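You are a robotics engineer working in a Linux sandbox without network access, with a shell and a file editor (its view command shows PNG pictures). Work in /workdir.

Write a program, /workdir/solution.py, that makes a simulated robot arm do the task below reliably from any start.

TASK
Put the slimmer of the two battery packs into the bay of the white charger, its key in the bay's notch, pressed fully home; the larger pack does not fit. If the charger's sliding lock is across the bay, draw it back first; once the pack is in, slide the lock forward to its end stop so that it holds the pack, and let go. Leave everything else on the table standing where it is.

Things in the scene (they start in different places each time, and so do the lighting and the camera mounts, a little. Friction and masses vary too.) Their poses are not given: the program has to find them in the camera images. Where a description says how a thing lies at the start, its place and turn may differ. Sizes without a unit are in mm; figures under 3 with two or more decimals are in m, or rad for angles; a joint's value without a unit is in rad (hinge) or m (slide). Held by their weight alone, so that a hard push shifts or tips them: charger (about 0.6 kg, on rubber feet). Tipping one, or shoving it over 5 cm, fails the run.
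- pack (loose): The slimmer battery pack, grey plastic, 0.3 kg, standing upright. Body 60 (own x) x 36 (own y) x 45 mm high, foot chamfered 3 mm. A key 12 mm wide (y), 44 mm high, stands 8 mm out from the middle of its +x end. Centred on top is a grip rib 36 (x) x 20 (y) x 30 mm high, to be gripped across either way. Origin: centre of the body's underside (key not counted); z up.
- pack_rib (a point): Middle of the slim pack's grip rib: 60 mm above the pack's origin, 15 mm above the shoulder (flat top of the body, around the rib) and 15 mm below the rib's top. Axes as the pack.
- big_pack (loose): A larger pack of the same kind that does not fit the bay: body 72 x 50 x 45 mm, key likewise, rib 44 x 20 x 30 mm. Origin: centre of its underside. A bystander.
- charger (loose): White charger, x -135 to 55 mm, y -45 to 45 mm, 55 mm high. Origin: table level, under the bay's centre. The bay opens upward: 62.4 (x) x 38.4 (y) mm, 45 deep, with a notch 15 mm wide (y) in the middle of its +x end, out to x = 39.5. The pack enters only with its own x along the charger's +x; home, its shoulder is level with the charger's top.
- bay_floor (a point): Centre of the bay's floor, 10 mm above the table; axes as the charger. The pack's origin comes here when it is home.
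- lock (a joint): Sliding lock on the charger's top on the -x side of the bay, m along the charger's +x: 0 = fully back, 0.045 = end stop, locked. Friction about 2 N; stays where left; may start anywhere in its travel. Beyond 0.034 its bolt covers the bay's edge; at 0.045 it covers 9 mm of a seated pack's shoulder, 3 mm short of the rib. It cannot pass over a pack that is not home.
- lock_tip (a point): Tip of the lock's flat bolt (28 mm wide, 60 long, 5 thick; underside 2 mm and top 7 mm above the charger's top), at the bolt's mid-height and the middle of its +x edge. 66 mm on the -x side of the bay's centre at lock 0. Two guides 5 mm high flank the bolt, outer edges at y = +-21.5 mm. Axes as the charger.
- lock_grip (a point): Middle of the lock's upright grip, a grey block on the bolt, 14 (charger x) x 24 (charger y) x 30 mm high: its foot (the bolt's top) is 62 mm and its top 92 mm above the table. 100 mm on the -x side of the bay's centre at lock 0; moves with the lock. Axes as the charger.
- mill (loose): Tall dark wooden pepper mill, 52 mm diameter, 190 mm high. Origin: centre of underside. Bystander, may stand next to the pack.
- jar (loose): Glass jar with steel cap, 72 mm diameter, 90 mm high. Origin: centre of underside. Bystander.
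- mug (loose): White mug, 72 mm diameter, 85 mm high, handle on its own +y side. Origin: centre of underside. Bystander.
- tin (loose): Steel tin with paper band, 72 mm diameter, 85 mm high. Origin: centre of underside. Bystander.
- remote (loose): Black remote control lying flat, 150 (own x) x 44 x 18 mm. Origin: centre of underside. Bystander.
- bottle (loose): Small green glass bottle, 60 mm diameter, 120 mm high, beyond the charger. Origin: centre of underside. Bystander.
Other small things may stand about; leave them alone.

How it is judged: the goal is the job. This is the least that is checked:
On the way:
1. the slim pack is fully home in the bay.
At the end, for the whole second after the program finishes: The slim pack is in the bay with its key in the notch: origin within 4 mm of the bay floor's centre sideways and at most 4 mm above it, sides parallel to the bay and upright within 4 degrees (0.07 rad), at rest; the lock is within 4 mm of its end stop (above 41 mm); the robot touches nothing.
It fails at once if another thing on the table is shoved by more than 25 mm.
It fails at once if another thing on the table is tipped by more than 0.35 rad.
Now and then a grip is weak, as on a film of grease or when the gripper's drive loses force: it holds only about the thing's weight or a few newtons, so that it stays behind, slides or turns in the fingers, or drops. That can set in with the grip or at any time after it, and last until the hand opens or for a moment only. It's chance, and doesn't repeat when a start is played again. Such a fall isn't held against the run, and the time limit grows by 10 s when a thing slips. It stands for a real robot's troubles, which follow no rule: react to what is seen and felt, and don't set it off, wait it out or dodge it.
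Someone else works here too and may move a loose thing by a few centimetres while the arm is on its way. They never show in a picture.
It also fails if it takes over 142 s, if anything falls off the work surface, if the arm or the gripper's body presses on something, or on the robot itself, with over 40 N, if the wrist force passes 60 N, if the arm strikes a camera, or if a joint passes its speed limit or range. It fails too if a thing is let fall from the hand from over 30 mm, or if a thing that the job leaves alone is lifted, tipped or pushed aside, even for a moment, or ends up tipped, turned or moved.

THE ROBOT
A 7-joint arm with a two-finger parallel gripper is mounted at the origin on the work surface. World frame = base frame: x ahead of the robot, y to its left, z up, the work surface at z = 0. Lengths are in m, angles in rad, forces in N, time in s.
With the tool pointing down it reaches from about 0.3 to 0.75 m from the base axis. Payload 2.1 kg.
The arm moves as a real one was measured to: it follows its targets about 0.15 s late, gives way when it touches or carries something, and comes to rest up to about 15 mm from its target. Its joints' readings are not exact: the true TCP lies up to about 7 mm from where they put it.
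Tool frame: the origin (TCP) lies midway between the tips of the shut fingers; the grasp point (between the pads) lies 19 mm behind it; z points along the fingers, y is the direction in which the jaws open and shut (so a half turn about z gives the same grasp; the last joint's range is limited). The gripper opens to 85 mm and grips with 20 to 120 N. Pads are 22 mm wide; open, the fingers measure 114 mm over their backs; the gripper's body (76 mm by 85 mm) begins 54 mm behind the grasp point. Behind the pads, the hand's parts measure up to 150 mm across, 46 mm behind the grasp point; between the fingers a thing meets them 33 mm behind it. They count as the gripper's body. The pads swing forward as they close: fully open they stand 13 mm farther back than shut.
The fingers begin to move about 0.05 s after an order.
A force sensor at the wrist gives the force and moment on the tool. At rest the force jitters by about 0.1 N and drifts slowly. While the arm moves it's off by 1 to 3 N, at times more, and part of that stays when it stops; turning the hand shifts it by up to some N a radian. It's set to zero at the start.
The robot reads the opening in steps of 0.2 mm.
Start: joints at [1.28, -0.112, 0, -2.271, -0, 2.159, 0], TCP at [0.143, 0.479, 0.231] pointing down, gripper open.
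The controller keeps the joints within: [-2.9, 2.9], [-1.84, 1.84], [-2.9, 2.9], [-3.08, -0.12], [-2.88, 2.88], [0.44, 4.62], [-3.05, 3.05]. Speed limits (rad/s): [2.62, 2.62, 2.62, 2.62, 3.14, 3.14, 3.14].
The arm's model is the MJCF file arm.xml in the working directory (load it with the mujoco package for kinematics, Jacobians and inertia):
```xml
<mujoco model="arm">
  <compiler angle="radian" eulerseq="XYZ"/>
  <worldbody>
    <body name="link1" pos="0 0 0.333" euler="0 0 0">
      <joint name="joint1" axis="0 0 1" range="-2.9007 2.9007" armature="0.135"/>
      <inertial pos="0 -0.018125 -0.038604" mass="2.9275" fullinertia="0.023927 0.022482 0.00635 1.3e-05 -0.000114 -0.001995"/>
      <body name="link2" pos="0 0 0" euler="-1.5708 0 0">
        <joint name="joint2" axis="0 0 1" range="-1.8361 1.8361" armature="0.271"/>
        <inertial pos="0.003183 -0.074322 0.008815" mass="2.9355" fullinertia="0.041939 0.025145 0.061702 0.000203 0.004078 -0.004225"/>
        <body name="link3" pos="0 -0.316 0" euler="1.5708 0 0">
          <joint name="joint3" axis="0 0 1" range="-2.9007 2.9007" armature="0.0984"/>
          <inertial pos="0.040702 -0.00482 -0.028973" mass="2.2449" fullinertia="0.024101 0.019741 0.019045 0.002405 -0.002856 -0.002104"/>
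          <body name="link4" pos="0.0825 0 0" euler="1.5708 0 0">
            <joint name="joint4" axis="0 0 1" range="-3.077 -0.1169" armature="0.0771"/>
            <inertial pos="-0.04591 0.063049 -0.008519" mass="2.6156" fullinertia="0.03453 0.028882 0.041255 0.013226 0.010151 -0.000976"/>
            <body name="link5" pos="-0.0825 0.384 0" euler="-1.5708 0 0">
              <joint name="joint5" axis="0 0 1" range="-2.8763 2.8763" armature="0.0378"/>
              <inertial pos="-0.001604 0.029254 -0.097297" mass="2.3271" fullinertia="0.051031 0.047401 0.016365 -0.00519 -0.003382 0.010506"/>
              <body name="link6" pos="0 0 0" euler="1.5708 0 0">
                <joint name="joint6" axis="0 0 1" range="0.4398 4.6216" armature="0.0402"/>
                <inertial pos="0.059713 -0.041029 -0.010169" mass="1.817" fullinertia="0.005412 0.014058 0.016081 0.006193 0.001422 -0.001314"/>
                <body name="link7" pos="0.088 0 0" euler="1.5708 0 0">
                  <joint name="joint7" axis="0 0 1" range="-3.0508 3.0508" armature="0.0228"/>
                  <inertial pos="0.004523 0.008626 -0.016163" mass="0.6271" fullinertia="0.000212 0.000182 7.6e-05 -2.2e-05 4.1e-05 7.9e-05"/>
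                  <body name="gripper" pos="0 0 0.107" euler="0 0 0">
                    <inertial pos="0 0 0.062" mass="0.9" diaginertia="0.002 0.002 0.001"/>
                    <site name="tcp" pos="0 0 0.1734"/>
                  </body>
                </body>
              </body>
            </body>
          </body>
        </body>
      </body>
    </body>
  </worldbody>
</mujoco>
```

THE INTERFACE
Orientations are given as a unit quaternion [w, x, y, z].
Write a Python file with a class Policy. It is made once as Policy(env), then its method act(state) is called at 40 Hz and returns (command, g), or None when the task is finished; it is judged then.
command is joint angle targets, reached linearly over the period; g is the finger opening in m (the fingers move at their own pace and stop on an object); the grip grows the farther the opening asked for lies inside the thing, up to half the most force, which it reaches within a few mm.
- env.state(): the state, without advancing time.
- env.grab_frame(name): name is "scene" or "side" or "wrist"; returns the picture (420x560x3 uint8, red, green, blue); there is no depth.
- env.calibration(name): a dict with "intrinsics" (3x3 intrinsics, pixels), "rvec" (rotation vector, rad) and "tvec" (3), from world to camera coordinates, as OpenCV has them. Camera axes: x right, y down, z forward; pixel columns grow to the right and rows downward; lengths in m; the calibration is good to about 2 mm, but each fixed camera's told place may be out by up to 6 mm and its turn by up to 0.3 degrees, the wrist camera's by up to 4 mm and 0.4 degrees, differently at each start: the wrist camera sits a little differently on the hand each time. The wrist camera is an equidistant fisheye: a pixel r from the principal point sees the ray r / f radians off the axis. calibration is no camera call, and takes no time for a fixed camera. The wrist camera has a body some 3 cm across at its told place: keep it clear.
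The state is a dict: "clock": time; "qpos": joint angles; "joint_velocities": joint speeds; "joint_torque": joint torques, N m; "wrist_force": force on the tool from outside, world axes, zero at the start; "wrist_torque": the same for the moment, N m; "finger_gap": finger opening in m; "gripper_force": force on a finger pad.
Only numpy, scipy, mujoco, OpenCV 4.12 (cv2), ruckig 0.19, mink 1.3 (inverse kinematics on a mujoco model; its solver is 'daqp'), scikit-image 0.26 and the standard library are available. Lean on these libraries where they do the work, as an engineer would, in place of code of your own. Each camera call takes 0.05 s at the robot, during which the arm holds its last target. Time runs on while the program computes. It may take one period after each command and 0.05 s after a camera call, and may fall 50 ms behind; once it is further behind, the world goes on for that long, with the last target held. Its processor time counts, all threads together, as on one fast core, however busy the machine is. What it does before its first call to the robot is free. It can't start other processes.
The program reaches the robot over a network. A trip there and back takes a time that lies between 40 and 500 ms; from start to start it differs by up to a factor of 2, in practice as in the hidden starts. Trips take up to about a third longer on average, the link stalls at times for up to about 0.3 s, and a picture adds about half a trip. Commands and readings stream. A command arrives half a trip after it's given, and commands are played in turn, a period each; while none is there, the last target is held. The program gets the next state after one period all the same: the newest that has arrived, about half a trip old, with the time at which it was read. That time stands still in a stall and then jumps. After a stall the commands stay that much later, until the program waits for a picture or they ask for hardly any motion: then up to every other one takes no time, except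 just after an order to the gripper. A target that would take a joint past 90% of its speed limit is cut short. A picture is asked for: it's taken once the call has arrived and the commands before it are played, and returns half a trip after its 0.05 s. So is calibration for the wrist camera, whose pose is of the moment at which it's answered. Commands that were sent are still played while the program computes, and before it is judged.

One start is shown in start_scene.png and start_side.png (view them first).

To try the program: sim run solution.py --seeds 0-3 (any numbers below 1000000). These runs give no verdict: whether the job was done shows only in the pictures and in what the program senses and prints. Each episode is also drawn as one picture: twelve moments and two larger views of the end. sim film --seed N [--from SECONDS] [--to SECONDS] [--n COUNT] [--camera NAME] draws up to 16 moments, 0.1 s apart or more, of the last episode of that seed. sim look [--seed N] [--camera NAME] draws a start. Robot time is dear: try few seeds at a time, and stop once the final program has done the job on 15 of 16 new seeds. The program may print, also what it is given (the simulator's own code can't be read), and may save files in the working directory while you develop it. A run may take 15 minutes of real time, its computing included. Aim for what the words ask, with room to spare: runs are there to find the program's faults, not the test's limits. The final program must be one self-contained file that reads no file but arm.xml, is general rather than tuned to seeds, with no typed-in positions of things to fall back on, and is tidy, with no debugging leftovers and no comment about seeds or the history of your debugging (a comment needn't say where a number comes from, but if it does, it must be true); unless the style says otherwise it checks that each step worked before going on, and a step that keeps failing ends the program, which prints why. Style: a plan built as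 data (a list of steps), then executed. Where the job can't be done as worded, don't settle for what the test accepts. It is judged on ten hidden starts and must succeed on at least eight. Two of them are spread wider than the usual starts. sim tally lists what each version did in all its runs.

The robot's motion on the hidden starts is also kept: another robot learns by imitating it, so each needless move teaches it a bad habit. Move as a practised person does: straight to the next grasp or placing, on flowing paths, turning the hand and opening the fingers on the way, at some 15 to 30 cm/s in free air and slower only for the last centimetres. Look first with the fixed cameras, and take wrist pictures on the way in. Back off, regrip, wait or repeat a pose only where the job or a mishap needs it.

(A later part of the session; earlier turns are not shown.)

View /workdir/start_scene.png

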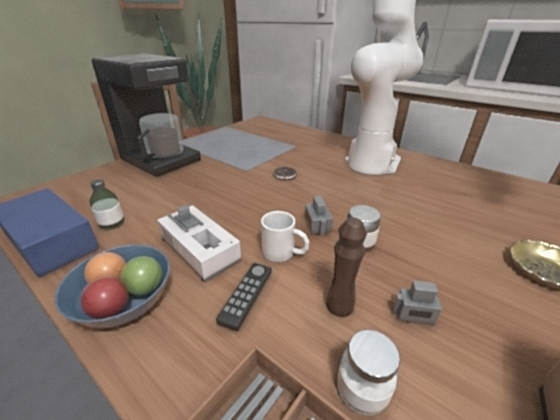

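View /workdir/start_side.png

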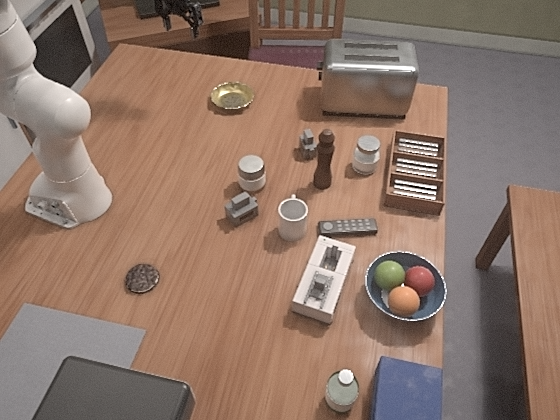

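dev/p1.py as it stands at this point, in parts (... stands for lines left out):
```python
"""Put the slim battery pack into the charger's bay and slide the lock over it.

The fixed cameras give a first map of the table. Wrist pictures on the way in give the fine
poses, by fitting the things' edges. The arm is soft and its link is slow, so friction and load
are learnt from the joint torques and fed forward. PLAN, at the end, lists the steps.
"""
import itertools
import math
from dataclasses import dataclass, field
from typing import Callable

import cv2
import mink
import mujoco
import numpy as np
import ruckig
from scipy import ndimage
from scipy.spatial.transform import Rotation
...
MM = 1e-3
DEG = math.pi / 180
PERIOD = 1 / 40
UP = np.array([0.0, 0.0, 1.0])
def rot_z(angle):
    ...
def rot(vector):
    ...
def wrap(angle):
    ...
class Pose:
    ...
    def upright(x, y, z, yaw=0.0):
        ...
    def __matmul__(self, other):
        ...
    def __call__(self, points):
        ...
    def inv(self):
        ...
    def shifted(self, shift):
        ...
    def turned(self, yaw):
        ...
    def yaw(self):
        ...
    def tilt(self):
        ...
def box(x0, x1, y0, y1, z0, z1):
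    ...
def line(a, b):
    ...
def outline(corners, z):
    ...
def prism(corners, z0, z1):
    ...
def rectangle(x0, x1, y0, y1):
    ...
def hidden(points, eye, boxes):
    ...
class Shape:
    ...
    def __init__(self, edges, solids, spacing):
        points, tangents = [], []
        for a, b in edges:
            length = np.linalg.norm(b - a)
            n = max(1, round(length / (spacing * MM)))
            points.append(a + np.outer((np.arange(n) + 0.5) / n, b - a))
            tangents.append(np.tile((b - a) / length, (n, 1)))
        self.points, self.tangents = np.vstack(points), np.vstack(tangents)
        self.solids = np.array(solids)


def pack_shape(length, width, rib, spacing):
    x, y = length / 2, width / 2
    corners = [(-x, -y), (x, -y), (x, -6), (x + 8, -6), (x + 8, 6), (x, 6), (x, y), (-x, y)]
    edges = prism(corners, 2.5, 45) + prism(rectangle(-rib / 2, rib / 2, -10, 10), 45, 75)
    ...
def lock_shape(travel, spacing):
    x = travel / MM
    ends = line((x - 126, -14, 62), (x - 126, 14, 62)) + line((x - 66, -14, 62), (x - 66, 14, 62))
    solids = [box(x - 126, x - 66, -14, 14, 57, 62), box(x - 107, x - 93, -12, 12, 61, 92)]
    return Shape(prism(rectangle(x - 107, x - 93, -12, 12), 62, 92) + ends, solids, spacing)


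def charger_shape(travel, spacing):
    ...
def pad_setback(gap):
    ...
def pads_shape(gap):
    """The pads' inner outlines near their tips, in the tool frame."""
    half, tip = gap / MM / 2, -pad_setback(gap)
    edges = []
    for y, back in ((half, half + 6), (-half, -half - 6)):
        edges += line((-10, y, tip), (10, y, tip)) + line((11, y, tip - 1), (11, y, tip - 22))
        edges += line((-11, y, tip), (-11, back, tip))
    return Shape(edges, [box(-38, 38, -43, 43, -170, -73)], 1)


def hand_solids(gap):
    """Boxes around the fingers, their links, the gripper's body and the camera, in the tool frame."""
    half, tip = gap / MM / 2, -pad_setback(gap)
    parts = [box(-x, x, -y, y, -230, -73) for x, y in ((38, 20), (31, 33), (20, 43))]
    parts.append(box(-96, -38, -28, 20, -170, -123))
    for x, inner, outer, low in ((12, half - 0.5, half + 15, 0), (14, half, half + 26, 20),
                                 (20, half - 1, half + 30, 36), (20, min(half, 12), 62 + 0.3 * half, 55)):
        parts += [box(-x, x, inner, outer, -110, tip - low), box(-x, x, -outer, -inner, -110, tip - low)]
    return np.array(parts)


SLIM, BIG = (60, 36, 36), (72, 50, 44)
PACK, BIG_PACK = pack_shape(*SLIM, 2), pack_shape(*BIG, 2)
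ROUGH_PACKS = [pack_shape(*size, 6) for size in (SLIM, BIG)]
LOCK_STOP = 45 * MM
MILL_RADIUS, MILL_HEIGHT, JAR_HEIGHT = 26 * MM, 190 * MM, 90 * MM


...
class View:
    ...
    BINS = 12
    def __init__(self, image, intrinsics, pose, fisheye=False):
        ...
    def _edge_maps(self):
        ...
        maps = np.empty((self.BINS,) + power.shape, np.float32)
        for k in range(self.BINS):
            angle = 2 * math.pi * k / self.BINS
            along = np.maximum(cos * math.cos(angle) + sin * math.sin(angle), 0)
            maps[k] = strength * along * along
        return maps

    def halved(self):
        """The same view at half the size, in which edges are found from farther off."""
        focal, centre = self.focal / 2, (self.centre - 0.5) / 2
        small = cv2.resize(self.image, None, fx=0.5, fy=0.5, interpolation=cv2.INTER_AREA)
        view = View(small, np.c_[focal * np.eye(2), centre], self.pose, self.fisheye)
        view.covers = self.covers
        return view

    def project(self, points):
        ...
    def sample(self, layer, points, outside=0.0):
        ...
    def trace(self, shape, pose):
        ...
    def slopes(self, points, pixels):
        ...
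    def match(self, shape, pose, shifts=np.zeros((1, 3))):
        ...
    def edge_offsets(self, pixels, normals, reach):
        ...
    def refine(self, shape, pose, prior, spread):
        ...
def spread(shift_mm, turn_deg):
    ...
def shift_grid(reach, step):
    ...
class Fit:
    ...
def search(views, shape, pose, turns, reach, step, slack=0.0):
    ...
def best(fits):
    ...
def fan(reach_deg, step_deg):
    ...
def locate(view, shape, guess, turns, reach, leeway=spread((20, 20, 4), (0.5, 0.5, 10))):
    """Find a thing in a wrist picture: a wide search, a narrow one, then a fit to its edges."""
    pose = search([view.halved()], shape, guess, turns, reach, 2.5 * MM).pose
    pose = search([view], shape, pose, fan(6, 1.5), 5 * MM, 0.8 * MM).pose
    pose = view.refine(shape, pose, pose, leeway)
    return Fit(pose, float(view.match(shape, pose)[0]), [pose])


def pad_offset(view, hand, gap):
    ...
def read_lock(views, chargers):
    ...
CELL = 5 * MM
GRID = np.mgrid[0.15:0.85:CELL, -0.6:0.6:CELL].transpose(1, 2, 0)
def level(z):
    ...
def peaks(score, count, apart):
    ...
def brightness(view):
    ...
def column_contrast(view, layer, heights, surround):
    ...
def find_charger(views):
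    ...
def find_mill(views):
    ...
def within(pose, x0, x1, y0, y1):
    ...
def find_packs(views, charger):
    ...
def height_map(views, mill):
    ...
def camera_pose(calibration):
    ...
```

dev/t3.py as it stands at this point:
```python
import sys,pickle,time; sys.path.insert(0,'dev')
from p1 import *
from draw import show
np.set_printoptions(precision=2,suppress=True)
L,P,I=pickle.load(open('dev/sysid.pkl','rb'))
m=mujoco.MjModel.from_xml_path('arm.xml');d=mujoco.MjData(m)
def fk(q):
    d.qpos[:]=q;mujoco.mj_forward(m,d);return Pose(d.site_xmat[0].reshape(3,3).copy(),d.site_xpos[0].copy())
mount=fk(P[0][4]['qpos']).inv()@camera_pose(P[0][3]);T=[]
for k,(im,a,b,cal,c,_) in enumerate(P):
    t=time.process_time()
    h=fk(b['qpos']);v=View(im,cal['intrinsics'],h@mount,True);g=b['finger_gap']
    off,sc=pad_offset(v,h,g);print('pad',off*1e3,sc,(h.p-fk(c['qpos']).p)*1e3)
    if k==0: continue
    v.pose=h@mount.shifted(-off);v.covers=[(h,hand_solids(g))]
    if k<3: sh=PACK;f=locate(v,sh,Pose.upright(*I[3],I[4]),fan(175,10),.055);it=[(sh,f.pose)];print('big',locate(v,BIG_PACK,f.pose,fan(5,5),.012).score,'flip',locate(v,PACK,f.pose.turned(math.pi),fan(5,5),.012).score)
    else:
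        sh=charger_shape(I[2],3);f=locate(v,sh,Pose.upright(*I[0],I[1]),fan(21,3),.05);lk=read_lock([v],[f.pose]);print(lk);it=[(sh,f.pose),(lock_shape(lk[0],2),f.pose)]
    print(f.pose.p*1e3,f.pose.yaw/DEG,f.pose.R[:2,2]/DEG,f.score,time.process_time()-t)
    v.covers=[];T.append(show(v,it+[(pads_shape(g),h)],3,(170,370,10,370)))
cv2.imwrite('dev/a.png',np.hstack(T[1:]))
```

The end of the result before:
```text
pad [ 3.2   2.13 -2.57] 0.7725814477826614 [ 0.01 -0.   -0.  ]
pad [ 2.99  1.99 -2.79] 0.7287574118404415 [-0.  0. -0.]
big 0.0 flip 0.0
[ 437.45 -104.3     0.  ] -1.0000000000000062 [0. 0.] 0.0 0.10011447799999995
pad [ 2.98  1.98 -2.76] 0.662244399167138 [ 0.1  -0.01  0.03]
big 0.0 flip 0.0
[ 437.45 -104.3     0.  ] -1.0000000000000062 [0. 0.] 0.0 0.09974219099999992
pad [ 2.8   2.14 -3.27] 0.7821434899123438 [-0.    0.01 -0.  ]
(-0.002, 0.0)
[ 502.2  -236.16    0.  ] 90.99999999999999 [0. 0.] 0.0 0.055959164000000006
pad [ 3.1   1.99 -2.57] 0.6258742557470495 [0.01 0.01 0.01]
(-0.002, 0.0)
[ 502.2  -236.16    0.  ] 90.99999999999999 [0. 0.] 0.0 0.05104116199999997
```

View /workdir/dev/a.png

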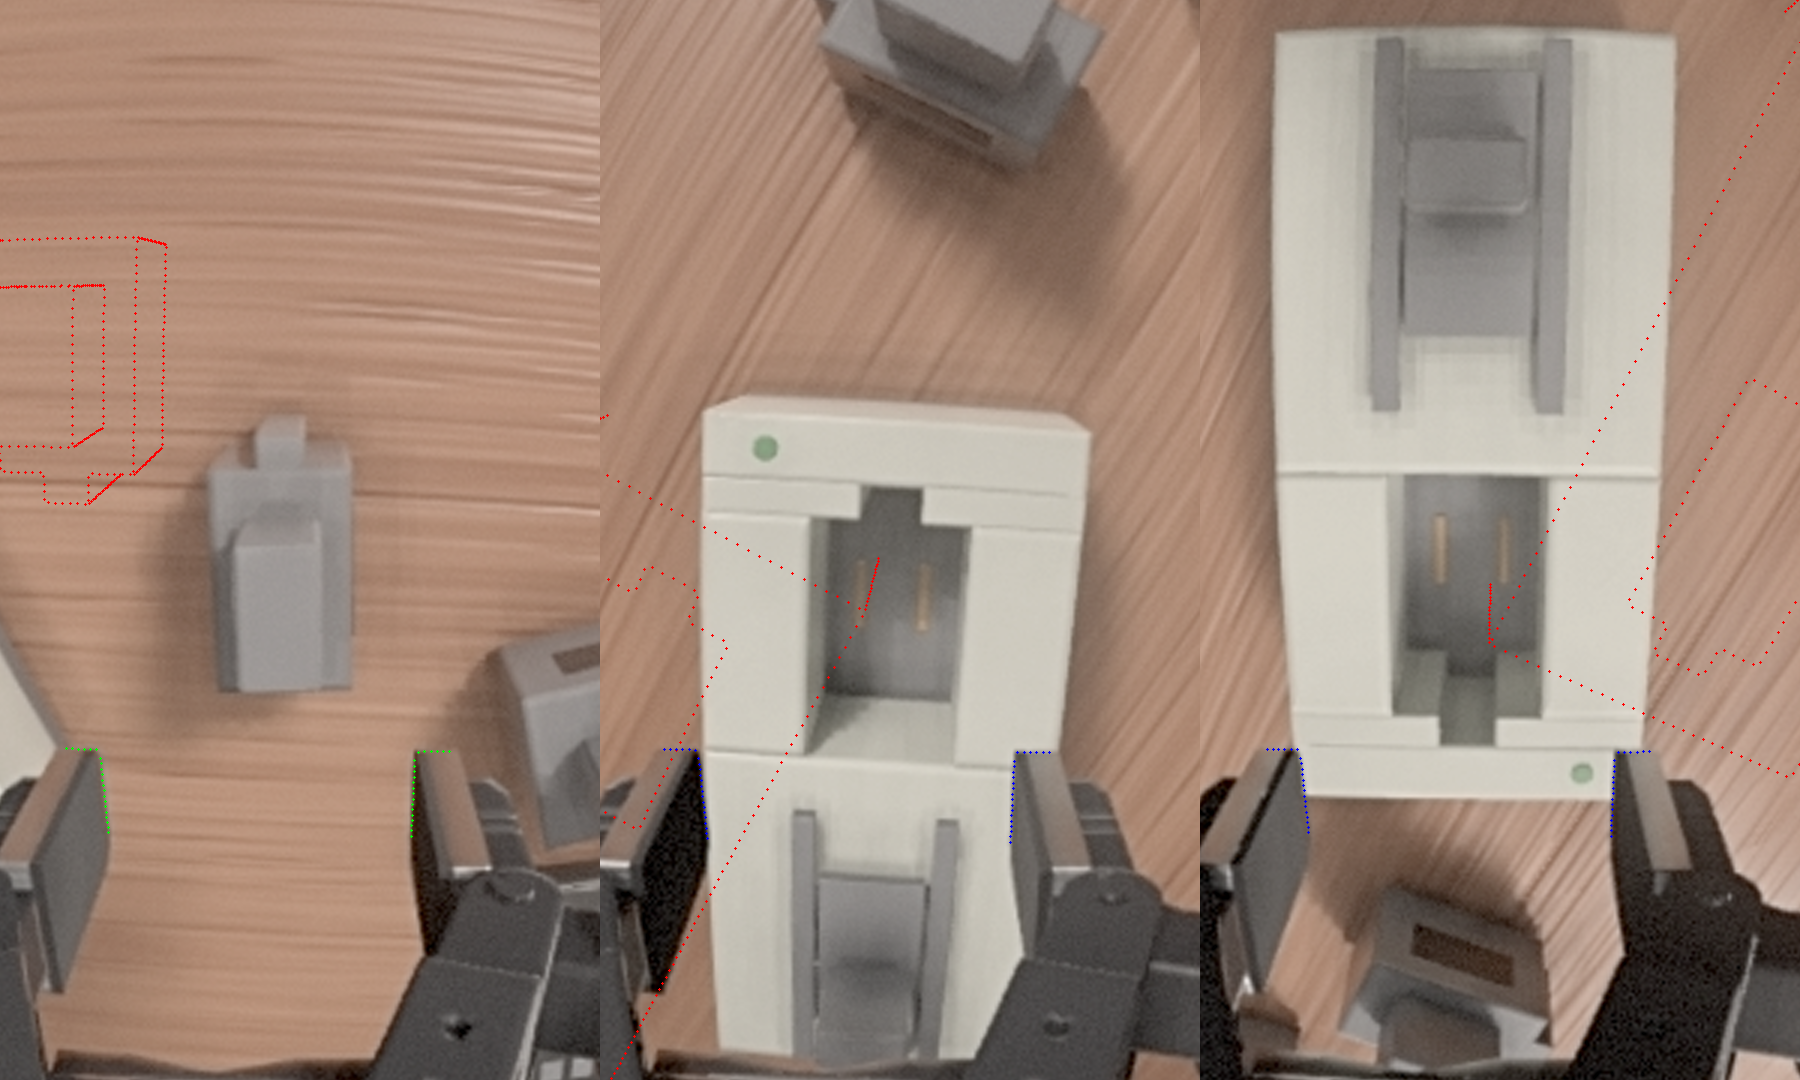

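```bash
cd /workdir; python - <<'E'
s=open('dev/p1.py').read()
a=s.index('def hand_solids');b=s.index('SLIM, BIG =')
s=s[:a]+'''def finger_solids(gap):
    """Boxes around the fingers, their links and the palm, in the tool frame."""
    half, tip = gap / MM / 2, -pad_setback(gap)
    parts = [box(-20, 20, -43, 43, -120, -85)]
    for x, inner, outer, low in ((12, half - 0.5, half + 10, 0), (9, half, half + 17, 5), (14, half, half + 26, 28),
                                 (20, half - 1, half + 30, 38), (20, half, 62 + 0.3 * half, 58)):
        parts += [box(-x, x, inner, outer, -110, tip - low), box(-x, x, -outer, -inner, -110, tip - low)]
    return np.array(parts)


def hand_solids(gap):
    """The same with the gripper's body and the camera."""
    body = [box(-x, x, -y, y, -230, -73) for x, y in ((38, 20), (31, 33), (20, 43))]
    return np.array([*finger_solids(gap), *body, box(-96, -38, -28, 20, -170, -123)])


'''+s[b:]
s=s.replace("return Shape(edges, [box(-38, 38, -43, 43, -170, -73)], 1)","return Shape(edges, finger_solids(gap)[:1], 1)")
open('dev/p1.py','w').write(s)
E
sed -i 's/hand_solids/finger_solids/;s/v.covers=\[\];//' dev/t3.py; OMP_NUM_THREADS=1 python dev/t3.py
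```

View /workdir/dev/a.png

```text
pad [ 0.64  2.02 -2.85] 0.7056255890861143 [ 0.01 -0.   -0.  ]
pad [ 2.3   1.92 -3.72] 0.7407252482087797 [-0.  0. -0.]
big 0.24583421090172927 flip 0.4351774718400737
[496.82 -49.29  -5.17] -177.98779882433996 [-0.04  0.92] 0.4731561634708537 0.552347635
pad [ 1.87  1.93 -3.55] 0.6906669213947504 [ 0.1  -0.01  0.03]
big 0.25487384615504227 flip 0.427127623814037
[496.56 -49.17  -1.94] -178.0744413684854 [-0.01  0.76] 0.47430889403163784 0.54916407
pad [ 2.17  2.07 -4.15] 0.8127529768850923 [-0.    0.01 -0.  ]
(0.0055, 0.3034035963244546)
[ 554.65 -186.91    0.34] 116.01428250469387 [0.04 0.51] 0.6578313444509033 0.16840196100000004
pad [ 2.16  1.94 -3.68] 0.6703424151936709 [0.01 0.01 0.01]
(0.0025, 0.293383946863732)
[ 556.16 -187.98    0.31] 116.08587428857234 [-0.32  0.61] 0.776682292774646 0.18264612400000013
```

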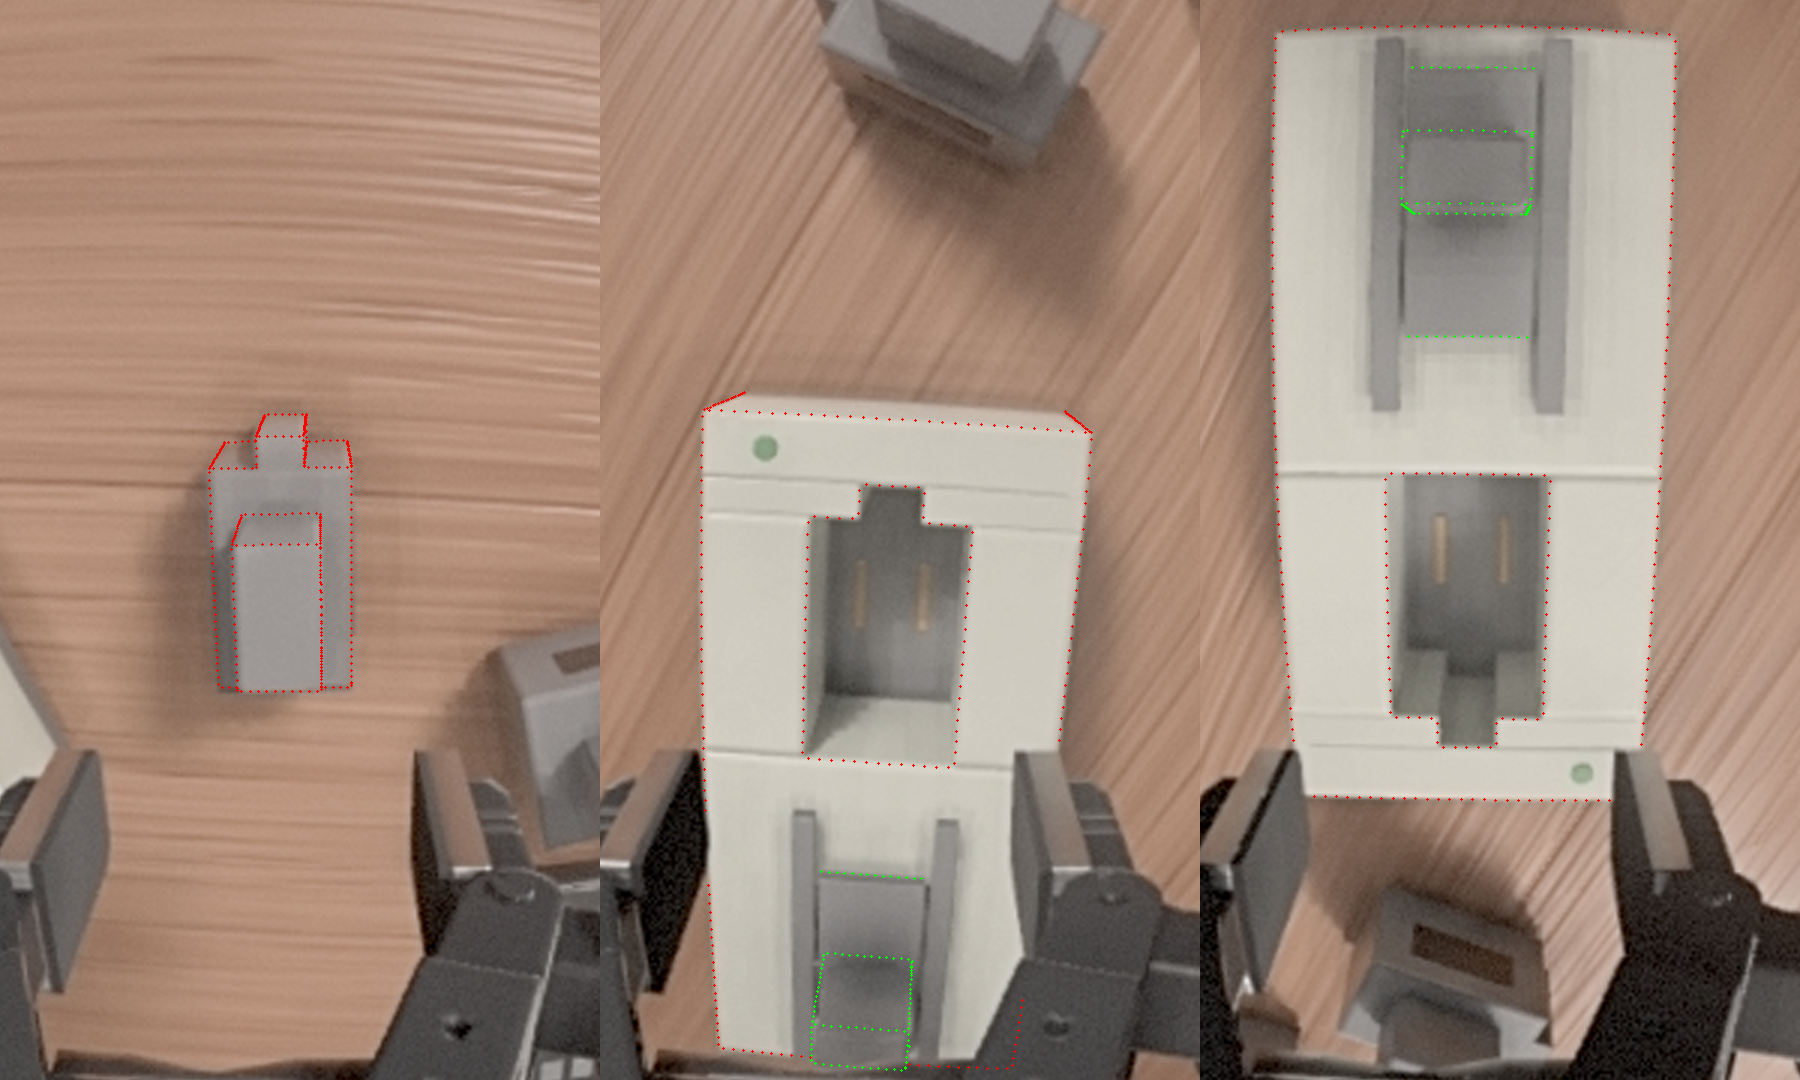

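```bash
cd /workdir; python - <<'E'
s=open('dev/p1.py').read()
s=s.replace('''        edges += line((-10, y, tip), (10, y, tip)) + line((11, y, tip - 1), (11, y, tip - 22))
        edges += line((-11, y, tip), (-11, back, tip))
''','''        edges += line((-10, y, tip), (10, y, tip)) + line((-11, y, tip), (-11, back, tip))
''').replace('"""The pads\' inner outlines near their tips','"""The outlines of the pads\' tips')
s=s.replace("    ends = line((x - 126, -14, 62), (x - 126, 14, 62)) + line((x - 66, -14, 62), (x - 66, 14, 62))\n","    ends = [edge for at in (x - 126, x - 66) for z in (57, 62) for edge in line((at, -14, z), (at, 14, z))]\n")
s=s.replace('''        self.solids = np.array(solids)
''','''        self.solids = np.array(solids)

    def thinned(self):
        few = copy.copy(self)
        few.points, few.tangents = self.points[1::3], self.tangents[1::3]
        return few
''').replace("import itertools","import copy\nimport itertools")
s=s.replace("search([view.halved()], shape, guess","search([view.halved], shape.thinned(), guess").replace("    def halved(self):","    @cached_property\n    def halved(self):").replace("from typing","from functools import cached_property\nfrom typing")
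s=s.replace("pose = search([view], shape, pose, fan(6, 1.5), 5 * MM, 0.8 * MM).pose","pose = search([view], shape, pose, fan(6, 2), 4.8 * MM, 0.8 * MM).pose")
open('dev/p1.py','w').write(s)
E
cat > dev/p2.py <<'E'


# ---------------------------------------------------------------- paths
# The hand's place is six numbers: the TCP, the tilt from pointing down (x, y), and the yaw.

DOWN = np.diag([1.0, -1.0, -1.0])
TRAVEL, APPROACH, SLIDE, INSERT = 0.27, 0.13, 0.07, 0.04  # m/s
ACCELERATION, TURN_RATE, TURN_ACCELERATION, JERK_TIME = 0.9, 1.8, 5.0, 0.15
SAFE_HEIGHT = JAR_HEIGHT + 24 * MM  # of whatever is lowest, on a way across the table
WRIST_RANGE = 2.8


def pose_at(place):
    return Pose(rot([*place[3:5], 0]) @ rot_z(place[5]) @ DOWN, place[:3].copy())


def place_of(hand):
    """The hand's place, its yaw taken so that the last joint is within half a turn of its middle."""
    upright = Pose(hand.R @ DOWN, hand.p)
    tilt = np.cross(UP, upright.R[:, 2]) / np.sinc(upright.tilt / math.pi)
    yaw = Pose(rot(-tilt) @ upright.R, hand.p).yaw
    bearing = math.atan2(hand.p[1], hand.p[0])
    return np.r_[hand.p, tilt[:2], bearing + wrap(yaw - bearing)]


def reachable(place):
    return abs(place[5] - math.atan2(place[1], place[0])) < WRIST_RANGE


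def at_height(place, z):
    return np.r_[place[:2], z, place[3:]]


@dataclass
class Leg:
    goal: np.ndarray
    speed: float
    lead: float = None  # how far it may get before the leg before it ends; None rounds the corner


def progress(change, speed):
    """A jerk-limited run from 0 to 1, one value per period."""
    length, angle = np.linalg.norm(change[:3]) + 1e-6, np.linalg.norm(change[3:]) + 1e-6
    job, run = ruckig.InputParameter(1), ruckig.Trajectory(1)
    acceleration = min(ACCELERATION / length, TURN_ACCELERATION / angle, 100.0)
    job.current_position, job.target_position = [0.0], [1.0]
    job.max_velocity = [min(speed / length, TURN_RATE / angle, 100.0)]
    job.max_acceleration, job.max_jerk = [acceleration], [acceleration / JERK_TIME]
    ruckig.Ruckig(1).calculate(job, run)
    return np.array([run.at_time(t)[0][0] for t in np.linspace(0, run.duration, math.ceil(run.duration / PERIOD) + 1)])


def blend(start, legs):
    """The places, one per period, of straight legs that flow into one another."""
    runs, here, end, braking = [], start, 0, 0
    for leg in legs:
        change = leg.goal - here
        if np.abs(change).max() < 1e-5:
            continue
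        share = progress(change, leg.speed)
        ramp = int(np.argmax(np.diff(share) > 0.97 * np.diff(share).max()))
        if leg.lead is None:
            overlap = min(ramp, braking)
        else:
            overlap = min(np.searchsorted(share * np.linalg.norm(change[:3]), leg.lead), len(share) - 1, end)
        runs.append((end - overlap, share, change))
        here, end, braking = leg.goal, end - overlap + len(share) - 1, ramp
    ticks = np.arange(end + 1)
    path = np.tile(start, (end + 1, 1))
    for begin, share, change in runs:
        path += np.outer(share[np.clip(ticks - begin, 0, len(share) - 1)], change)
    return path


def clearance(places, solids, columns):
    """For each place of the hand, the distance of its boxes from columns (x, y, radius, height)."""
    gaps = []
    for place in places:
        tops = pose_at(place).inv()(columns[:, [0, 1, 3]])[:, None]
        outside = np.maximum(np.maximum(solids[:, 0] - tops, tops - solids[:, 1]), 0)
        beside = np.hypot(outside[..., 0], outside[..., 1]) - columns[:, 2:3]
        above = tops[..., 2] - solids[:, 1, 2]
        gaps.append(np.where(above > 0, np.hypot(np.maximum(beside, 0), above), beside).min())
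    return np.array(gaps)


def route(start, goal, solids, mill):
    """The shortest legs to the goal that pass over the low things, and around or over the mill."""
    hang = solids[:, 1, 2].max()
    low, high = SAFE_HEIGHT + hang, MILL_HEIGHT + 35 * MM + hang
    sideways = np.r_[np.cross(UP, goal[:3] - start[:3]), 0, 0, 0]
    sideways /= np.linalg.norm(sideways) + 1e-9
    options = []
    for first, last, bow in itertools.product((low, high), (low, high), (0, 0.05, -0.05, 0.1, -0.1, 0.16, -0.16)):
        a, b = at_height(start, max(first, start[2])), at_height(goal, max(last, goal[2]))
        points = np.array([start, a, *([(a + b) / 2 + bow * sideways] if bow else []), b, goal])
        if 0.3 < np.linalg.norm(points[2, :2]) < 0.75 or not bow:
            options.append((np.linalg.norm(np.diff(points[:, :3], axis=0), axis=1).sum() + 0.3 * abs(bow), points))
    wanted = min(35 * MM, *(clearance([start, goal], solids, mill) - 2 * MM))
    tried = []
    for _, points in sorted(options, key=lambda option: option[0]):
        legs = [Leg(point, TRAVEL) for point in points[1:]]
        tried.append((clearance(blend(start, legs)[::3], solids, mill).min(), legs))
        if tried[-1][0] >= wanted:
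            break
    return max(tried, key=lambda attempt: attempt[0])[1]


# ---------------------------------------------------------------- the arm

class Arm:
    """Turns places of the hand into joint targets that offset the arm's lag, friction and load."""
    # The arm's controller, fitted to its measured torques: springs and dampers at the joints and at the TCP.
    JOINT_SPRING, JOINT_DAMPER = np.diag([40.0, 30, 50, 25, 35, 25, 10]), np.diag([4.0, 6, 5, 5, 3, 2, 1])
    TOOL_SPRING, TOOL_DAMPER = np.diag(np.repeat([750.0, 15], 3)), np.diag(np.repeat([37.0, 2], 3))
    FRICTION = np.array([0.75, 1.15, 0.76, 0.88, 0.8, 0.94, 0.49])

    def __init__(self):
        self.model = mujoco.MjModel.from_xml_path("arm.xml")
        self.data = mujoco.MjData(self.model)
        self.configuration = mink.Configuration(self.model)
        self.tool_task = mink.FrameTask("tcp", "site", position_cost=1.0, orientation_cost=0.5)
        self.elbow_task = mink.DampingTask(self.model, cost=np.array([0, 0, 1.0, 0, 0, 0, 0]))
        # Learnt while moving: friction (7), torque offsets (7), the hand's extra weight and its
        # two moments, and the pack's weight.
        self.learnt = np.r_[self.FRICTION, np.zeros(7), 2.5, -0.17, 0.0, 2.9]
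        self.doubt = np.diag(np.r_[0.2 * self.FRICTION, np.full(7, 0.2), 1.0, 0.05, 0.05, 0.5] ** 2)
        self.drift = np.diag(np.r_[0.003 * self.FRICTION, 0.008 * self.FRICTION, 0, 0, 0, 0] ** 2)
        self.direction = np.zeros(7)
        self.readings = []

    def _set(self, q, speed=0.0):
        self.data.qpos[:], self.data.qvel[:] = q, speed
        mujoco.mj_forward(self.model, self.data)
        jacobian = np.zeros((6, 7))
        mujoco.mj_jacSite(self.model, self.data, jacobian[:3], jacobian[3:], 0)
        return jacobian

    def _inertial(self, acceleration):
        torque = np.zeros(7)
        mujoco.mj_mulM(self.model, self.data, torque, acceleration)
        return torque

    def _terms(self, jacobian, direction, carried):
        """The joint torques per unit of each learnt number."""
        axes = self.data.site_xmat[0].reshape(3, 3).T[:2]
        return np.c_[np.diag(direction), np.eye(7), jacobian[2], (np.cross(axes, UP) @ jacobian[3:]).T,
                     carried * jacobian[2]]

    def hand(self, q):
        self._set(q)
        return Pose(self.data.site_xmat[0].reshape(3, 3).copy(), self.data.site_xpos[0].copy())

    def solve(self, place, q):
        hand = pose_at(place)
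        self.tool_task.set_target(mink.SE3.from_rotation_and_translation(mink.SO3.from_matrix(hand.R), hand.p))
        self.configuration.update(q)
        for _ in range(2):
            speed = mink.solve_ik(self.configuration, [self.tool_task, self.elbow_task], 1.0, "daqp", 1e-8)
            self.configuration.integrate_inplace(speed, 1.0)
        return self.configuration.q.copy()

    def target(self, before, q, after, carried):
        """The target that takes the arm through three joint positions a period apart."""
        speed, acceleration = (after - before) / (2 * PERIOD), (after - 2 * q + before) / PERIOD ** 2
        self.direction += 0.5 * (np.tanh(speed / 0.0015) - self.direction)
        jacobian = self._set(q)
        spring = self.JOINT_SPRING + jacobian.T @ self.TOOL_SPRING @ jacobian
        damper = self.JOINT_DAMPER + jacobian.T @ self.TOOL_DAMPER @ jacobian
        torque = self._inertial(acceleration) + damper @ speed + self._terms(jacobian, self.direction, carried) @ self.learnt
        return q + np.linalg.solve(spring, torque)

    def learn(self, state, carried):
        """One Kalman step from the torques of the joints that are sliding in free air."""
        if self.readings and state["clock"] <= self.readings[-1]["clock"]:
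            return
        self.readings = self.readings[-2:] + [state]
        span = state["clock"] - self.readings[0]["clock"]
        if len(self.readings) < 3 or span > 0.1:
            return
        first, now, last = (np.asarray(reading["joint_velocities"]) for reading in self.readings)
        sliding = (np.minimum(first * now, now * last) > 0.015 ** 2)
        if not sliding.any():
            return
        jacobian = self._set(self.readings[1]["qpos"], now)
        inertial = self._inertial((last - first) / span)
        terms = self._terms(jacobian, np.sign(now), carried)[sliding]
        surprise = (self.readings[1]["joint_torque"] - self.data.qfrc_bias - inertial)[sliding] - terms @ self.learnt
        noise = (0.15 * self.FRICTION + 0.3 * np.abs(inertial) + 0.3 * np.abs(now))[sliding]
        self.doubt = self.doubt + self.drift
        gain = self.doubt @ terms.T @ np.linalg.inv(terms @ self.doubt @ terms.T + np.diag(noise ** 2))
        self.learnt = self.learnt + gain @ np.clip(surprise, -0.5, 0.5)
        self.doubt = self.doubt - gain @ terms @ self.doubt


class Robot:
    """The arm, gripper and cameras behind the link. Its generators yield one command per period."""

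    def __init__(self, env):
        self.env, self.arm = env, Arm()
        self.state = env.state()
        self.opening = 85 * MM
        self.carrying, self.carried = False, 0.0
        self.take_stock()
        self.mount = self.mount_error = self.intrinsics = self.trip = None

    @property
    def hand(self):
        return self.arm.hand(self.state["qpos"])

    @property
    def gap(self):
        return self.state["finger_gap"]

    @property
    def force(self):
        """The force on the tool, less what it was when the arm last stood free."""
        return self.state["wrist_force"] - self.tare

    def take_stock(self, tare=True):
        """Let the next move begin where the arm really stands."""
        self.q, self.place = np.array(self.state["qpos"]), place_of(self.hand)
        if tare:
            self.tare = np.array(self.state["wrist_force"])

    def _command(self, before, after):
        self.carried += 0.3 * (self.carrying - self.carried)
        return self.arm.target(before, self.q, after, self.carried), self.opening

    def hold(self, seconds, watch=None):
        for _ in range(round(seconds / PERIOD)):
            yield self._command(self.q, self.q)
            if watch:
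                watch()

    def move(self, legs, watch=None, free=False):
        """Follow the legs. The watch may raise a Mishap; in free air the arm then brakes along its path."""
        path = blend(self.place, legs)
        before, tick, pace, mishap = self.q, 0.0, 1.0, None
        while tick < len(path) - 1 and pace > 0:
            tick = min(tick + pace, len(path) - 1)
            k = min(int(tick), len(path) - 2)
            place = path[k] + (tick - k) * (path[k + 1] - path[k])
            after = self.arm.solve(place, self.q)
            yield self._command(before, after)
            before, self.q, self.place = self.q, after, place
            if mishap:
                pace -= 0.1
                continue
            try:
                if watch:
                    watch()
            except Mishap as error:
                if not free:
                    raise
                mishap = error
            if free and not mishap:
                self.arm.learn(self.state, float(self.carrying))
        if mishap:
            raise mishap

    def catch_up(self, watch=None, extra=0.0):
        """Hold until the readings show the end of the last command: a round trip, and all at rest."""
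        until, gaps = self.state["clock"] + self.trip + extra, []
        for _ in range(round(3.0 / PERIOD)):
            yield from self.hold(PERIOD, watch)
            gaps.append(self.gap)
            still = np.abs(self.state["joint_velocities"]).max() < 0.02 and np.ptp(gaps[-4:]) < 0.3 * MM
            if still and self.state["clock"] >= until:
                return

    def _now(self):
        self.state = self.env.state()
        return self.state["clock"]

    def fixed_views(self):
        views = []
        for name in ("scene", "side"):
            calibration = self.env.calibration(name)
            views.append(View(self.env.grab_frame(name), np.asarray(calibration["intrinsics"]), camera_pose(calibration)))
        return views

    def read_mount(self):
        """Ask where the wrist camera sits; the wait for the answer times the link."""
        asked = self._now()
        calibration = self.env.calibration("wrist")
        self.trip = float(np.clip(self._now() - asked, 0.05, 0.6)) * 1.15 + 0.05
        self.mount = self.hand.inv() @ camera_pose(calibration)
        self.intrinsics = np.asarray(calibration["intrinsics"])

    def wrist_view(self):
        """A wrist picture, taken as the arm comes to rest. The first one shows how the camera really sits."""
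        yield from self.hold(0.1)
        asked = self._now()
        view = View(self.env.grab_frame("wrist"), self.intrinsics, None, fisheye=True)
        self._now()
        for _ in range(round(1.0 / PERIOD)):
            if self.state["clock"] > asked + 0.7 * self.trip and np.abs(self.state["joint_velocities"]).max() < 0.03:
                break
            yield from self.hold(PERIOD)
        self.take_stock()
        hand = self.hand
        view.pose = hand @ self.mount
        if self.mount_error is None:
            offset, score = pad_offset(view, hand, self.gap)
            if score > 0.4:
                self.mount_error, self.mount = offset, self.mount.shifted(-offset)
                view.pose = hand @ self.mount
        view.covers = [(hand, finger_solids(self.gap))]
        return view
E
cat > dev/p3.py <<'E'


# ---------------------------------------------------------------- the job

class Mishap(Exception):
    """A step did not work."""


class PackLost(Mishap):
    """The pack is not where it should be, or not held as it should be."""


class LockInTheWay(Mishap):
    """The lock is across the bay."""


@dataclass
class Grip:
    hand: Pose  # in the thing's frame
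    width: float
    opening: float
    bother: float  # against other grips, in radians of turning the hand


def grips(height, across_y, across_x):
    """The four grips from above on an upright block; each way across is (width, opening) in mm."""
    return [Grip(Pose(rot_z(k * math.pi / 2) @ DOWN, height * MM * UP), *(np.array(size) * MM), 2.0 * (k % 2))
            for k, size in enumerate([across_y, across_x] * 2)]


PACK_GRIPS = grips(52, (20, 46), (36, 58))
LOCK_GRIPS = grips(71, (24, 46), (14, 30))
SQUEEZE = 8 * MM
HOME = Pose.upright(0, 0, 10 * MM)  # the seated pack in the charger's frame
BAY_DEPTH = 45 * MM
LOCK_CLEAR, LOCK_BACK = 30 * MM, 8 * MM
PACK_LOOK, LOCK_LOOK = 125 * MM, 135 * MM  # the TCP's height for wrist pictures
PACK_SEEN, CHARGER_SEEN = 0.3, 0.4  # least scores of a believable fit
BUMP = 9.0  # N


class Job:
    """What is known of the table, and the steps of the plan."""

    def __init__(self, robot):
        self.robot = robot
        self.charger = self.lock = self.pack = self.others = self.mill = self.heights = None
        self.grip = self.held = None
        self.seated = False

    # ---- choosing grips

    def lock_pose(self, travel):
        return self.charger @ Pose.upright(travel - 100 * MM, 0, 0)

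    def crowding(self, place, opening):
        """The cost of the open hand's standing close to other things at a place."""
        solids = hand_solids(opening)
        near = (np.linalg.norm(GRID - place[:2], axis=2) < 0.11) & (self.heights > 40 * MM)
        low = np.c_[GRID[near], np.full(near.sum(), CELL), self.heights[near]]
        cost = 0.3 * max(0.0, 28 - clearance([place], solids, self.mill)[0] / MM)
        return cost + (0.25 * max(0.0, 14 - clearance([place], solids, low)[0] / MM) if len(low) else 0.0)

    def choose(self, options, stations):
        """The grip that takes a thing through the stations with most room and least turning."""
        def cost(grip):
            places = [place_of(station @ grip.hand) for station in stations]
            turning = np.abs(np.diff([self.robot.place[5]] + [place[5] for place in places])).sum()
            crowding = sum(self.crowding(place, grip.opening) for place in places)
            return grip.bother + turning + crowding + 100 * sum(not reachable(place) for place in places)
        return min(options, key=cost)

    def way_to(self, goal):
        robot = self.robot
        solids = hand_solids(robot.opening)
        if robot.carrying:
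            corners = self.held(np.array(list(itertools.product(*box(-30, 38, -18, 18, 0, 75).T))))
            solids = np.array([*solids, [corners.min(0), corners.max(0)]])
        return route(robot.place, goal, solids, self.mill)

    # ---- watching

    def watch_bump(self):
        if np.linalg.norm(self.robot.force) > BUMP:
            raise Mishap("the hand met something")

    def watch_grip(self):
        if self.robot.gap < self.grip.width - SQUEEZE / 2:
            raise PackLost("the pack slipped out of the fingers")

    def back_off(self):
        """Rise from whatever the hand has met."""
        robot = self.robot
        robot.take_stock(tare=False)
        yield from robot.move([Leg(at_height(robot.place, max(robot.place[2], PACK_LOOK)), APPROACH)])

    def sight_charger(self, view):
        fit = locate(view, charger_shape(self.lock, 3), self.charger, fan(24, 4), 55 * MM)
        print('  charger', (fit.pose.p * 1e3).round(1), round(fit.pose.yaw / DEG, 1), round(fit.score, 2), read_lock([view], [fit.pose]))
        if fit.score < CHARGER_SEEN:
            raise Mishap("the charger does not show in the wrist picture")
        self.charger = fit.pose

    # ---- steps

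    def survey(self):
        views = self.robot.fixed_views()
        self.robot.read_mount()
        charger, self.lock = find_charger(views)
        if charger.score < CHARGER_SEEN:
            raise Mishap("no charger in the pictures")
        self.charger, mill = charger.pose, find_mill(views)
        self.mill = np.array([[*mill, MILL_RADIUS, MILL_HEIGHT]])
        self.pack, *self.others = [fit.pose for fit in find_packs(views, self.charger)]
        self.heights = height_map(views, mill)
        self.heights[within(self.charger, -150, 70, -57, 57) | within(self.pack, -42, 46, -32, 32)] = 0
        print('  survey', self.charger.p.round(3), round(self.charger.yaw / DEG), 'lock', self.lock, 'pack', self.pack.p.round(3), round(self.pack.yaw / DEG), 'mill', mill, 'trip', self.robot.trip)
        yield from ()

    def slide_lock(self, grip, travel, way):
        """Come down the way given, grip the lock, slide it to the travel and let go."""
        robot = self.robot
        yield from robot.move(way, self.watch_bump)
        robot.opening = grip.width - SQUEEZE
        yield from robot.hold(0.3)
        yield from robot.move([Leg(place_of(self.lock_pose(travel) @ grip.hand), SLIDE)])
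        yield from robot.hold(0.1)
        robot.opening = grip.opening
        yield from robot.hold(0.15)
        self.lock = min(travel, LOCK_STOP)

    def sight_lock(self):
        robot = self.robot
        self.grip = self.choose(LOCK_GRIPS, [self.lock_pose(self.lock), self.lock_pose(LOCK_BACK)])
        robot.opening = self.grip.opening
        goal = at_height(place_of(self.lock_pose(self.lock) @ self.grip.hand), LOCK_LOOK)
        yield from robot.move(self.way_to(goal), free=True)
        view = yield from robot.wrist_view()
        self.sight_charger(view)
        self.lock = read_lock([view], [self.charger])[0]

    def draw_lock(self):
        robot = self.robot
        goal = place_of(self.lock_pose(self.lock) @ self.grip.hand)
        way = [Leg(at_height(goal, robot.place[2]), APPROACH), Leg(goal, APPROACH, lead=30 * MM)]
        yield from self.slide_lock(self.grip, LOCK_BACK, way)
        view = yield from robot.wrist_view()
        self.sight_charger(view)
        self.lock = read_lock([view], [self.charger])[0]
        if self.lock > LOCK_CLEAR:
            raise Mishap("the lock did not come back")

    def sight_pack(self):
        robot = self.robot
        self.grip = self.choose(PACK_GRIPS, [self.pack, self.charger @ HOME])
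        robot.opening = self.grip.opening
        yield from robot.move(self.way_to(at_height(place_of(self.pack @ self.grip.hand), PACK_LOOK)), free=True)
        view = yield from robot.wrist_view()
        fit = locate(view, PACK, self.pack, fan(175, 10), 55 * MM)
        flip = locate(view, PACK, fit.pose.turned(math.pi), [0.0], 10 * MM)
        big = locate(view, BIG_PACK, fit.pose, [0.0, math.pi], 15 * MM)
        print('  pack', (fit.pose.p * 1e3).round(1), round(fit.pose.yaw / DEG, 1), round(fit.score, 2), round(flip.score, 2), round(big.score, 2), 'mount', (robot.mount_error * 1e3).round(1))
        fit = best([fit, flip])
        if fit.score < max(PACK_SEEN, big.score):
            raise PackLost("the slim pack is not under the hand")
        self.pack = Pose.upright(*fit.pose.p, fit.pose.yaw)

    def grip_pack(self):
        robot = self.robot
        self.grip = self.choose(PACK_GRIPS, [self.pack, self.charger @ HOME])
        robot.opening = self.grip.opening
        goal = place_of(self.pack @ self.grip.hand)
        way = self.way_to(at_height(goal, robot.place[2])) + [Leg(goal, APPROACH, lead=25 * MM)]
        yield from robot.move(way, self.watch_bump)
        robot.opening = self.grip.width - SQUEEZE
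        yield from robot.catch_up(extra=0.2)
        print('  grip', ((robot.hand.p - goal[:3]) * 1e3).round(1), robot.gap, robot.state['gripper_force'], robot.force.round(1))
        if abs(robot.gap - self.grip.width) > 3 * MM:
            raise PackLost("the fingers did not close on the rib")
        robot.take_stock(tare=False)
        robot.carrying, self.held = True, self.grip.hand.inv()

    def carry_pack(self):
        robot = self.robot
        goal = place_of(self.charger @ Pose.upright(0, 0, SAFE_HEIGHT) @ self.held.inv())
        yield from robot.move(self.way_to(goal), self.watch_grip, free=True)

    def line_up(self):
        robot = self.robot
        view = yield from robot.wrist_view()
        self.watch_grip()
        hand = robot.hand
        expected = hand @ self.held
        pose = view.refine(PACK, expected, expected, spread((2, 2, 1.5), 0.7))
        self.held = hand.inv() @ pose
        d = expected.inv() @ pose
        print('  held', (d.p * 1e3).round(1), Rotation.from_matrix(d.R).as_rotvec(degrees=True).round(1), view.match(PACK, pose).round(2))
        view.covers.append((pose, PACK.solids))
        self.sight_charger(view)

    def insert_pack(self):
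        robot = self.robot
        seat = place_of(Pose.upright(*self.charger.p, self.charger.yaw) @ HOME @ self.held.inv())

        def watch():
            self.watch_grip()
            if np.linalg.norm(robot.force) > BUMP + 3 and robot.hand.p[2] > seat[2] + 6 * MM:
                raise Mishap("the pack caught on its way into the bay")

        yield from robot.move([Leg(at_height(seat, robot.place[2]), APPROACH),
                               Leg(at_height(seat, seat[2] + BAY_DEPTH + 8 * MM), APPROACH, lead=15 * MM),
                               Leg(at_height(seat, seat[2] - 9 * MM), INSERT)], watch)
        yield from robot.catch_up(watch)
        print('  seat', ((robot.hand.p - seat[:3]) * 1e3).round(1), robot.force.round(1))
        if robot.hand.p[2] > seat[2] + 5 * MM:
            raise Mishap("the pack stopped short of the bay's floor")
        robot.take_stock(tare=False)
        robot.opening, robot.carrying, self.seated = self.grip.opening, False, True
        yield from robot.hold(0.2)

    def close_lock(self):
        robot = self.robot
        grip = self.choose(LOCK_GRIPS, [self.lock_pose(self.lock), self.lock_pose(LOCK_STOP)])
        goal = place_of(self.lock_pose(self.lock) @ grip.hand)
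        robot.tare = robot.tare + 2.9 * UP
        if grip.bother == 0 and abs(goal[5] - robot.place[5]) < 0.2:
            way = [Leg(at_height(robot.place, goal[2]), APPROACH), Leg(goal, APPROACH, lead=8 * MM)]
        else:
            way = self.way_to(at_height(goal, SAFE_HEIGHT)) + [Leg(goal, APPROACH, lead=12 * MM)]
        robot.opening = grip.opening
        self.watch_bump = lambda: None
        yield from self.slide_lock(grip, LOCK_STOP + 4 * MM, way)

    def check_result(self):
        robot = self.robot
        yield from robot.move([Leg(at_height(robot.place, LOCK_LOOK), TRAVEL)])
        view = yield from robot.wrist_view()
        self.sight_charger(view)
        self.lock = read_lock([view], [self.charger])[0]
        print('  seated', view.match(PACK, self.charger @ HOME, shift_grid(2 * MM, 0.5 * MM)).max())


@dataclass
class Step:
    name: str
    run: Callable
    needed: Callable = lambda job: True


PLAN = [
    Step("survey the table", Job.survey),
    Step("sight the lock", Job.sight_lock, lambda job: job.lock > LOCK_CLEAR),
    Step("draw the lock back", Job.draw_lock, lambda job: job.lock > LOCK_CLEAR - 4 * MM and any(job.grip is g for g in LOCK_GRIPS)),
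    Step("sight the pack", Job.sight_pack),
    Step("grip the pack", Job.grip_pack),
    Step("carry the pack", Job.carry_pack),
    Step("line up with the bay", Job.line_up),
    Step("insert the pack", Job.insert_pack),
    Step("close the lock", Job.close_lock),
    Step("check the result", Job.check_result),
]


class Policy:
    def __init__(self, env):
        self.robot = Robot(env)
        self.job = Job(self.robot)
        self.commands = self.execute(PLAN)

    def execute(self, plan):
        for step in plan:
            if step.needed(self.job):
                print(f"{self.robot.state['clock']:5.1f} s  {step.name}")
                try:
                    yield from step.run(self.job)
                except Mishap as e:
                    print('MISHAP', e)
                    return

    def act(self, state):
        self.robot.state = state
        return next(self.commands, None)
E
cat > dev/logtail.py <<'E'


import pickle as _pk, os as _os, time as _time
_P = Policy
class _Env:
    def __init__(s, env, L): s.e, s.L = env, L
    def state(s): return s.e.state()
    def calibration(s, n): return s.e.calibration(n)
    def grab_frame(s, n): return s.e.grab_frame(n)
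class Policy(_P):
    def __init__(s, env):
        s.L = dict(ticks=[], wrist=[], fixed=[])
        wv, fv = Robot.wrist_view, Robot.fixed_views
        def wrist_view(r, *a, **k):
            v = yield from wv(r, *a, **k)
            j = s.job; T = lambda p: None if p is None else (p.R.copy(), p.p.copy())
            s.L['wrist'].append(dict(image=v.image, K=r.intrinsics, cam=T(v.pose), hand=T(r.hand), gap=r.gap, t=r.state['clock'], carrying=r.carrying, held=T(j.held), pack=T(j.pack), charger=T(j.charger), lock=j.lock, err=r.mount_error))
            return v
        def fixed_views(r):
            vs = fv(r); s.L['fixed'].append([(v.image, v.focal, v.centre, v.pose.R, v.pose.p) for v in vs]); return vs
        Robot.wrist_view, Robot.fixed_views = wrist_view, fixed_views
        super().__init__(env)
    def act(s, state):
        try:
            out = super().act(state)
        except Exception:
            import traceback; print(traceback.format_exc()); out = None
        r = s.robot
        if out is None:
            name = f'{_time.time() % 1e6:.2f}'
            _os.makedirs('/workdir/dev/log', exist_ok=True)
            _pk.dump(s.L, open(f'/workdir/dev/log/{name}.pkl', 'wb')); print('LOG', name, r.arm.learnt.round(2).tolist())
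        else:
            s.L['ticks'].append((r.state, np.array(out[0]), out[1], r.place.copy(), r.q.copy()))
        return out
E
cat > dev/build.sh <<'E'
cd /workdir; cat dev/p1.py dev/p2.py dev/p3.py > solution.py; cat solution.py dev/logtail.py > dev/logged.py
E
sh dev/build.sh; python - <<'E'
import sys,pickle,time;sys.path.insert(0,'/workdir')
from solution import *
class Env:
    def __init__(s): s.d=pickle.load(open('dev/st/000.pkl','rb'));s.st=dict(s.d['s1']);s.st['clock']=0
    def state(s): return s.st
    def calibration(s,n): return s.d[n+'_cal']
    def grab_frame(s,n): return s.d[n]
e=Env();p=Policy(e);C=[];t=time.process_time()
while True:
    o=p.act(e.st)
    if o is None: break
    C.append(o[0]);e.st=dict(e.st,clock=e.st['clock']+.025,qpos=p.robot.q)
print(len(C),time.process_time()-t,(np.abs(np.diff(C,axis=0)).max(0)*40).round(2))
E
```

```text
  0.0 s  survey the table
  survey [ 0.557 -0.181  0.   ] 118 lock 0.00275 pack [ 0.497 -0.044  0.   ] 180 mill [0.605 0.2  ] trip 0.1075
  0.0 s  sight the pack
  pack [544.3   4.4   0.9] 0.6 0.1 0.15 0.13 mount [ 3.1  2.1 -2.8]
MISHAP the slim pack is not under the hand
121 1.4414513400000002 [0.69 0.79 0.17 0.68 0.22 0.68 0.96]
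```

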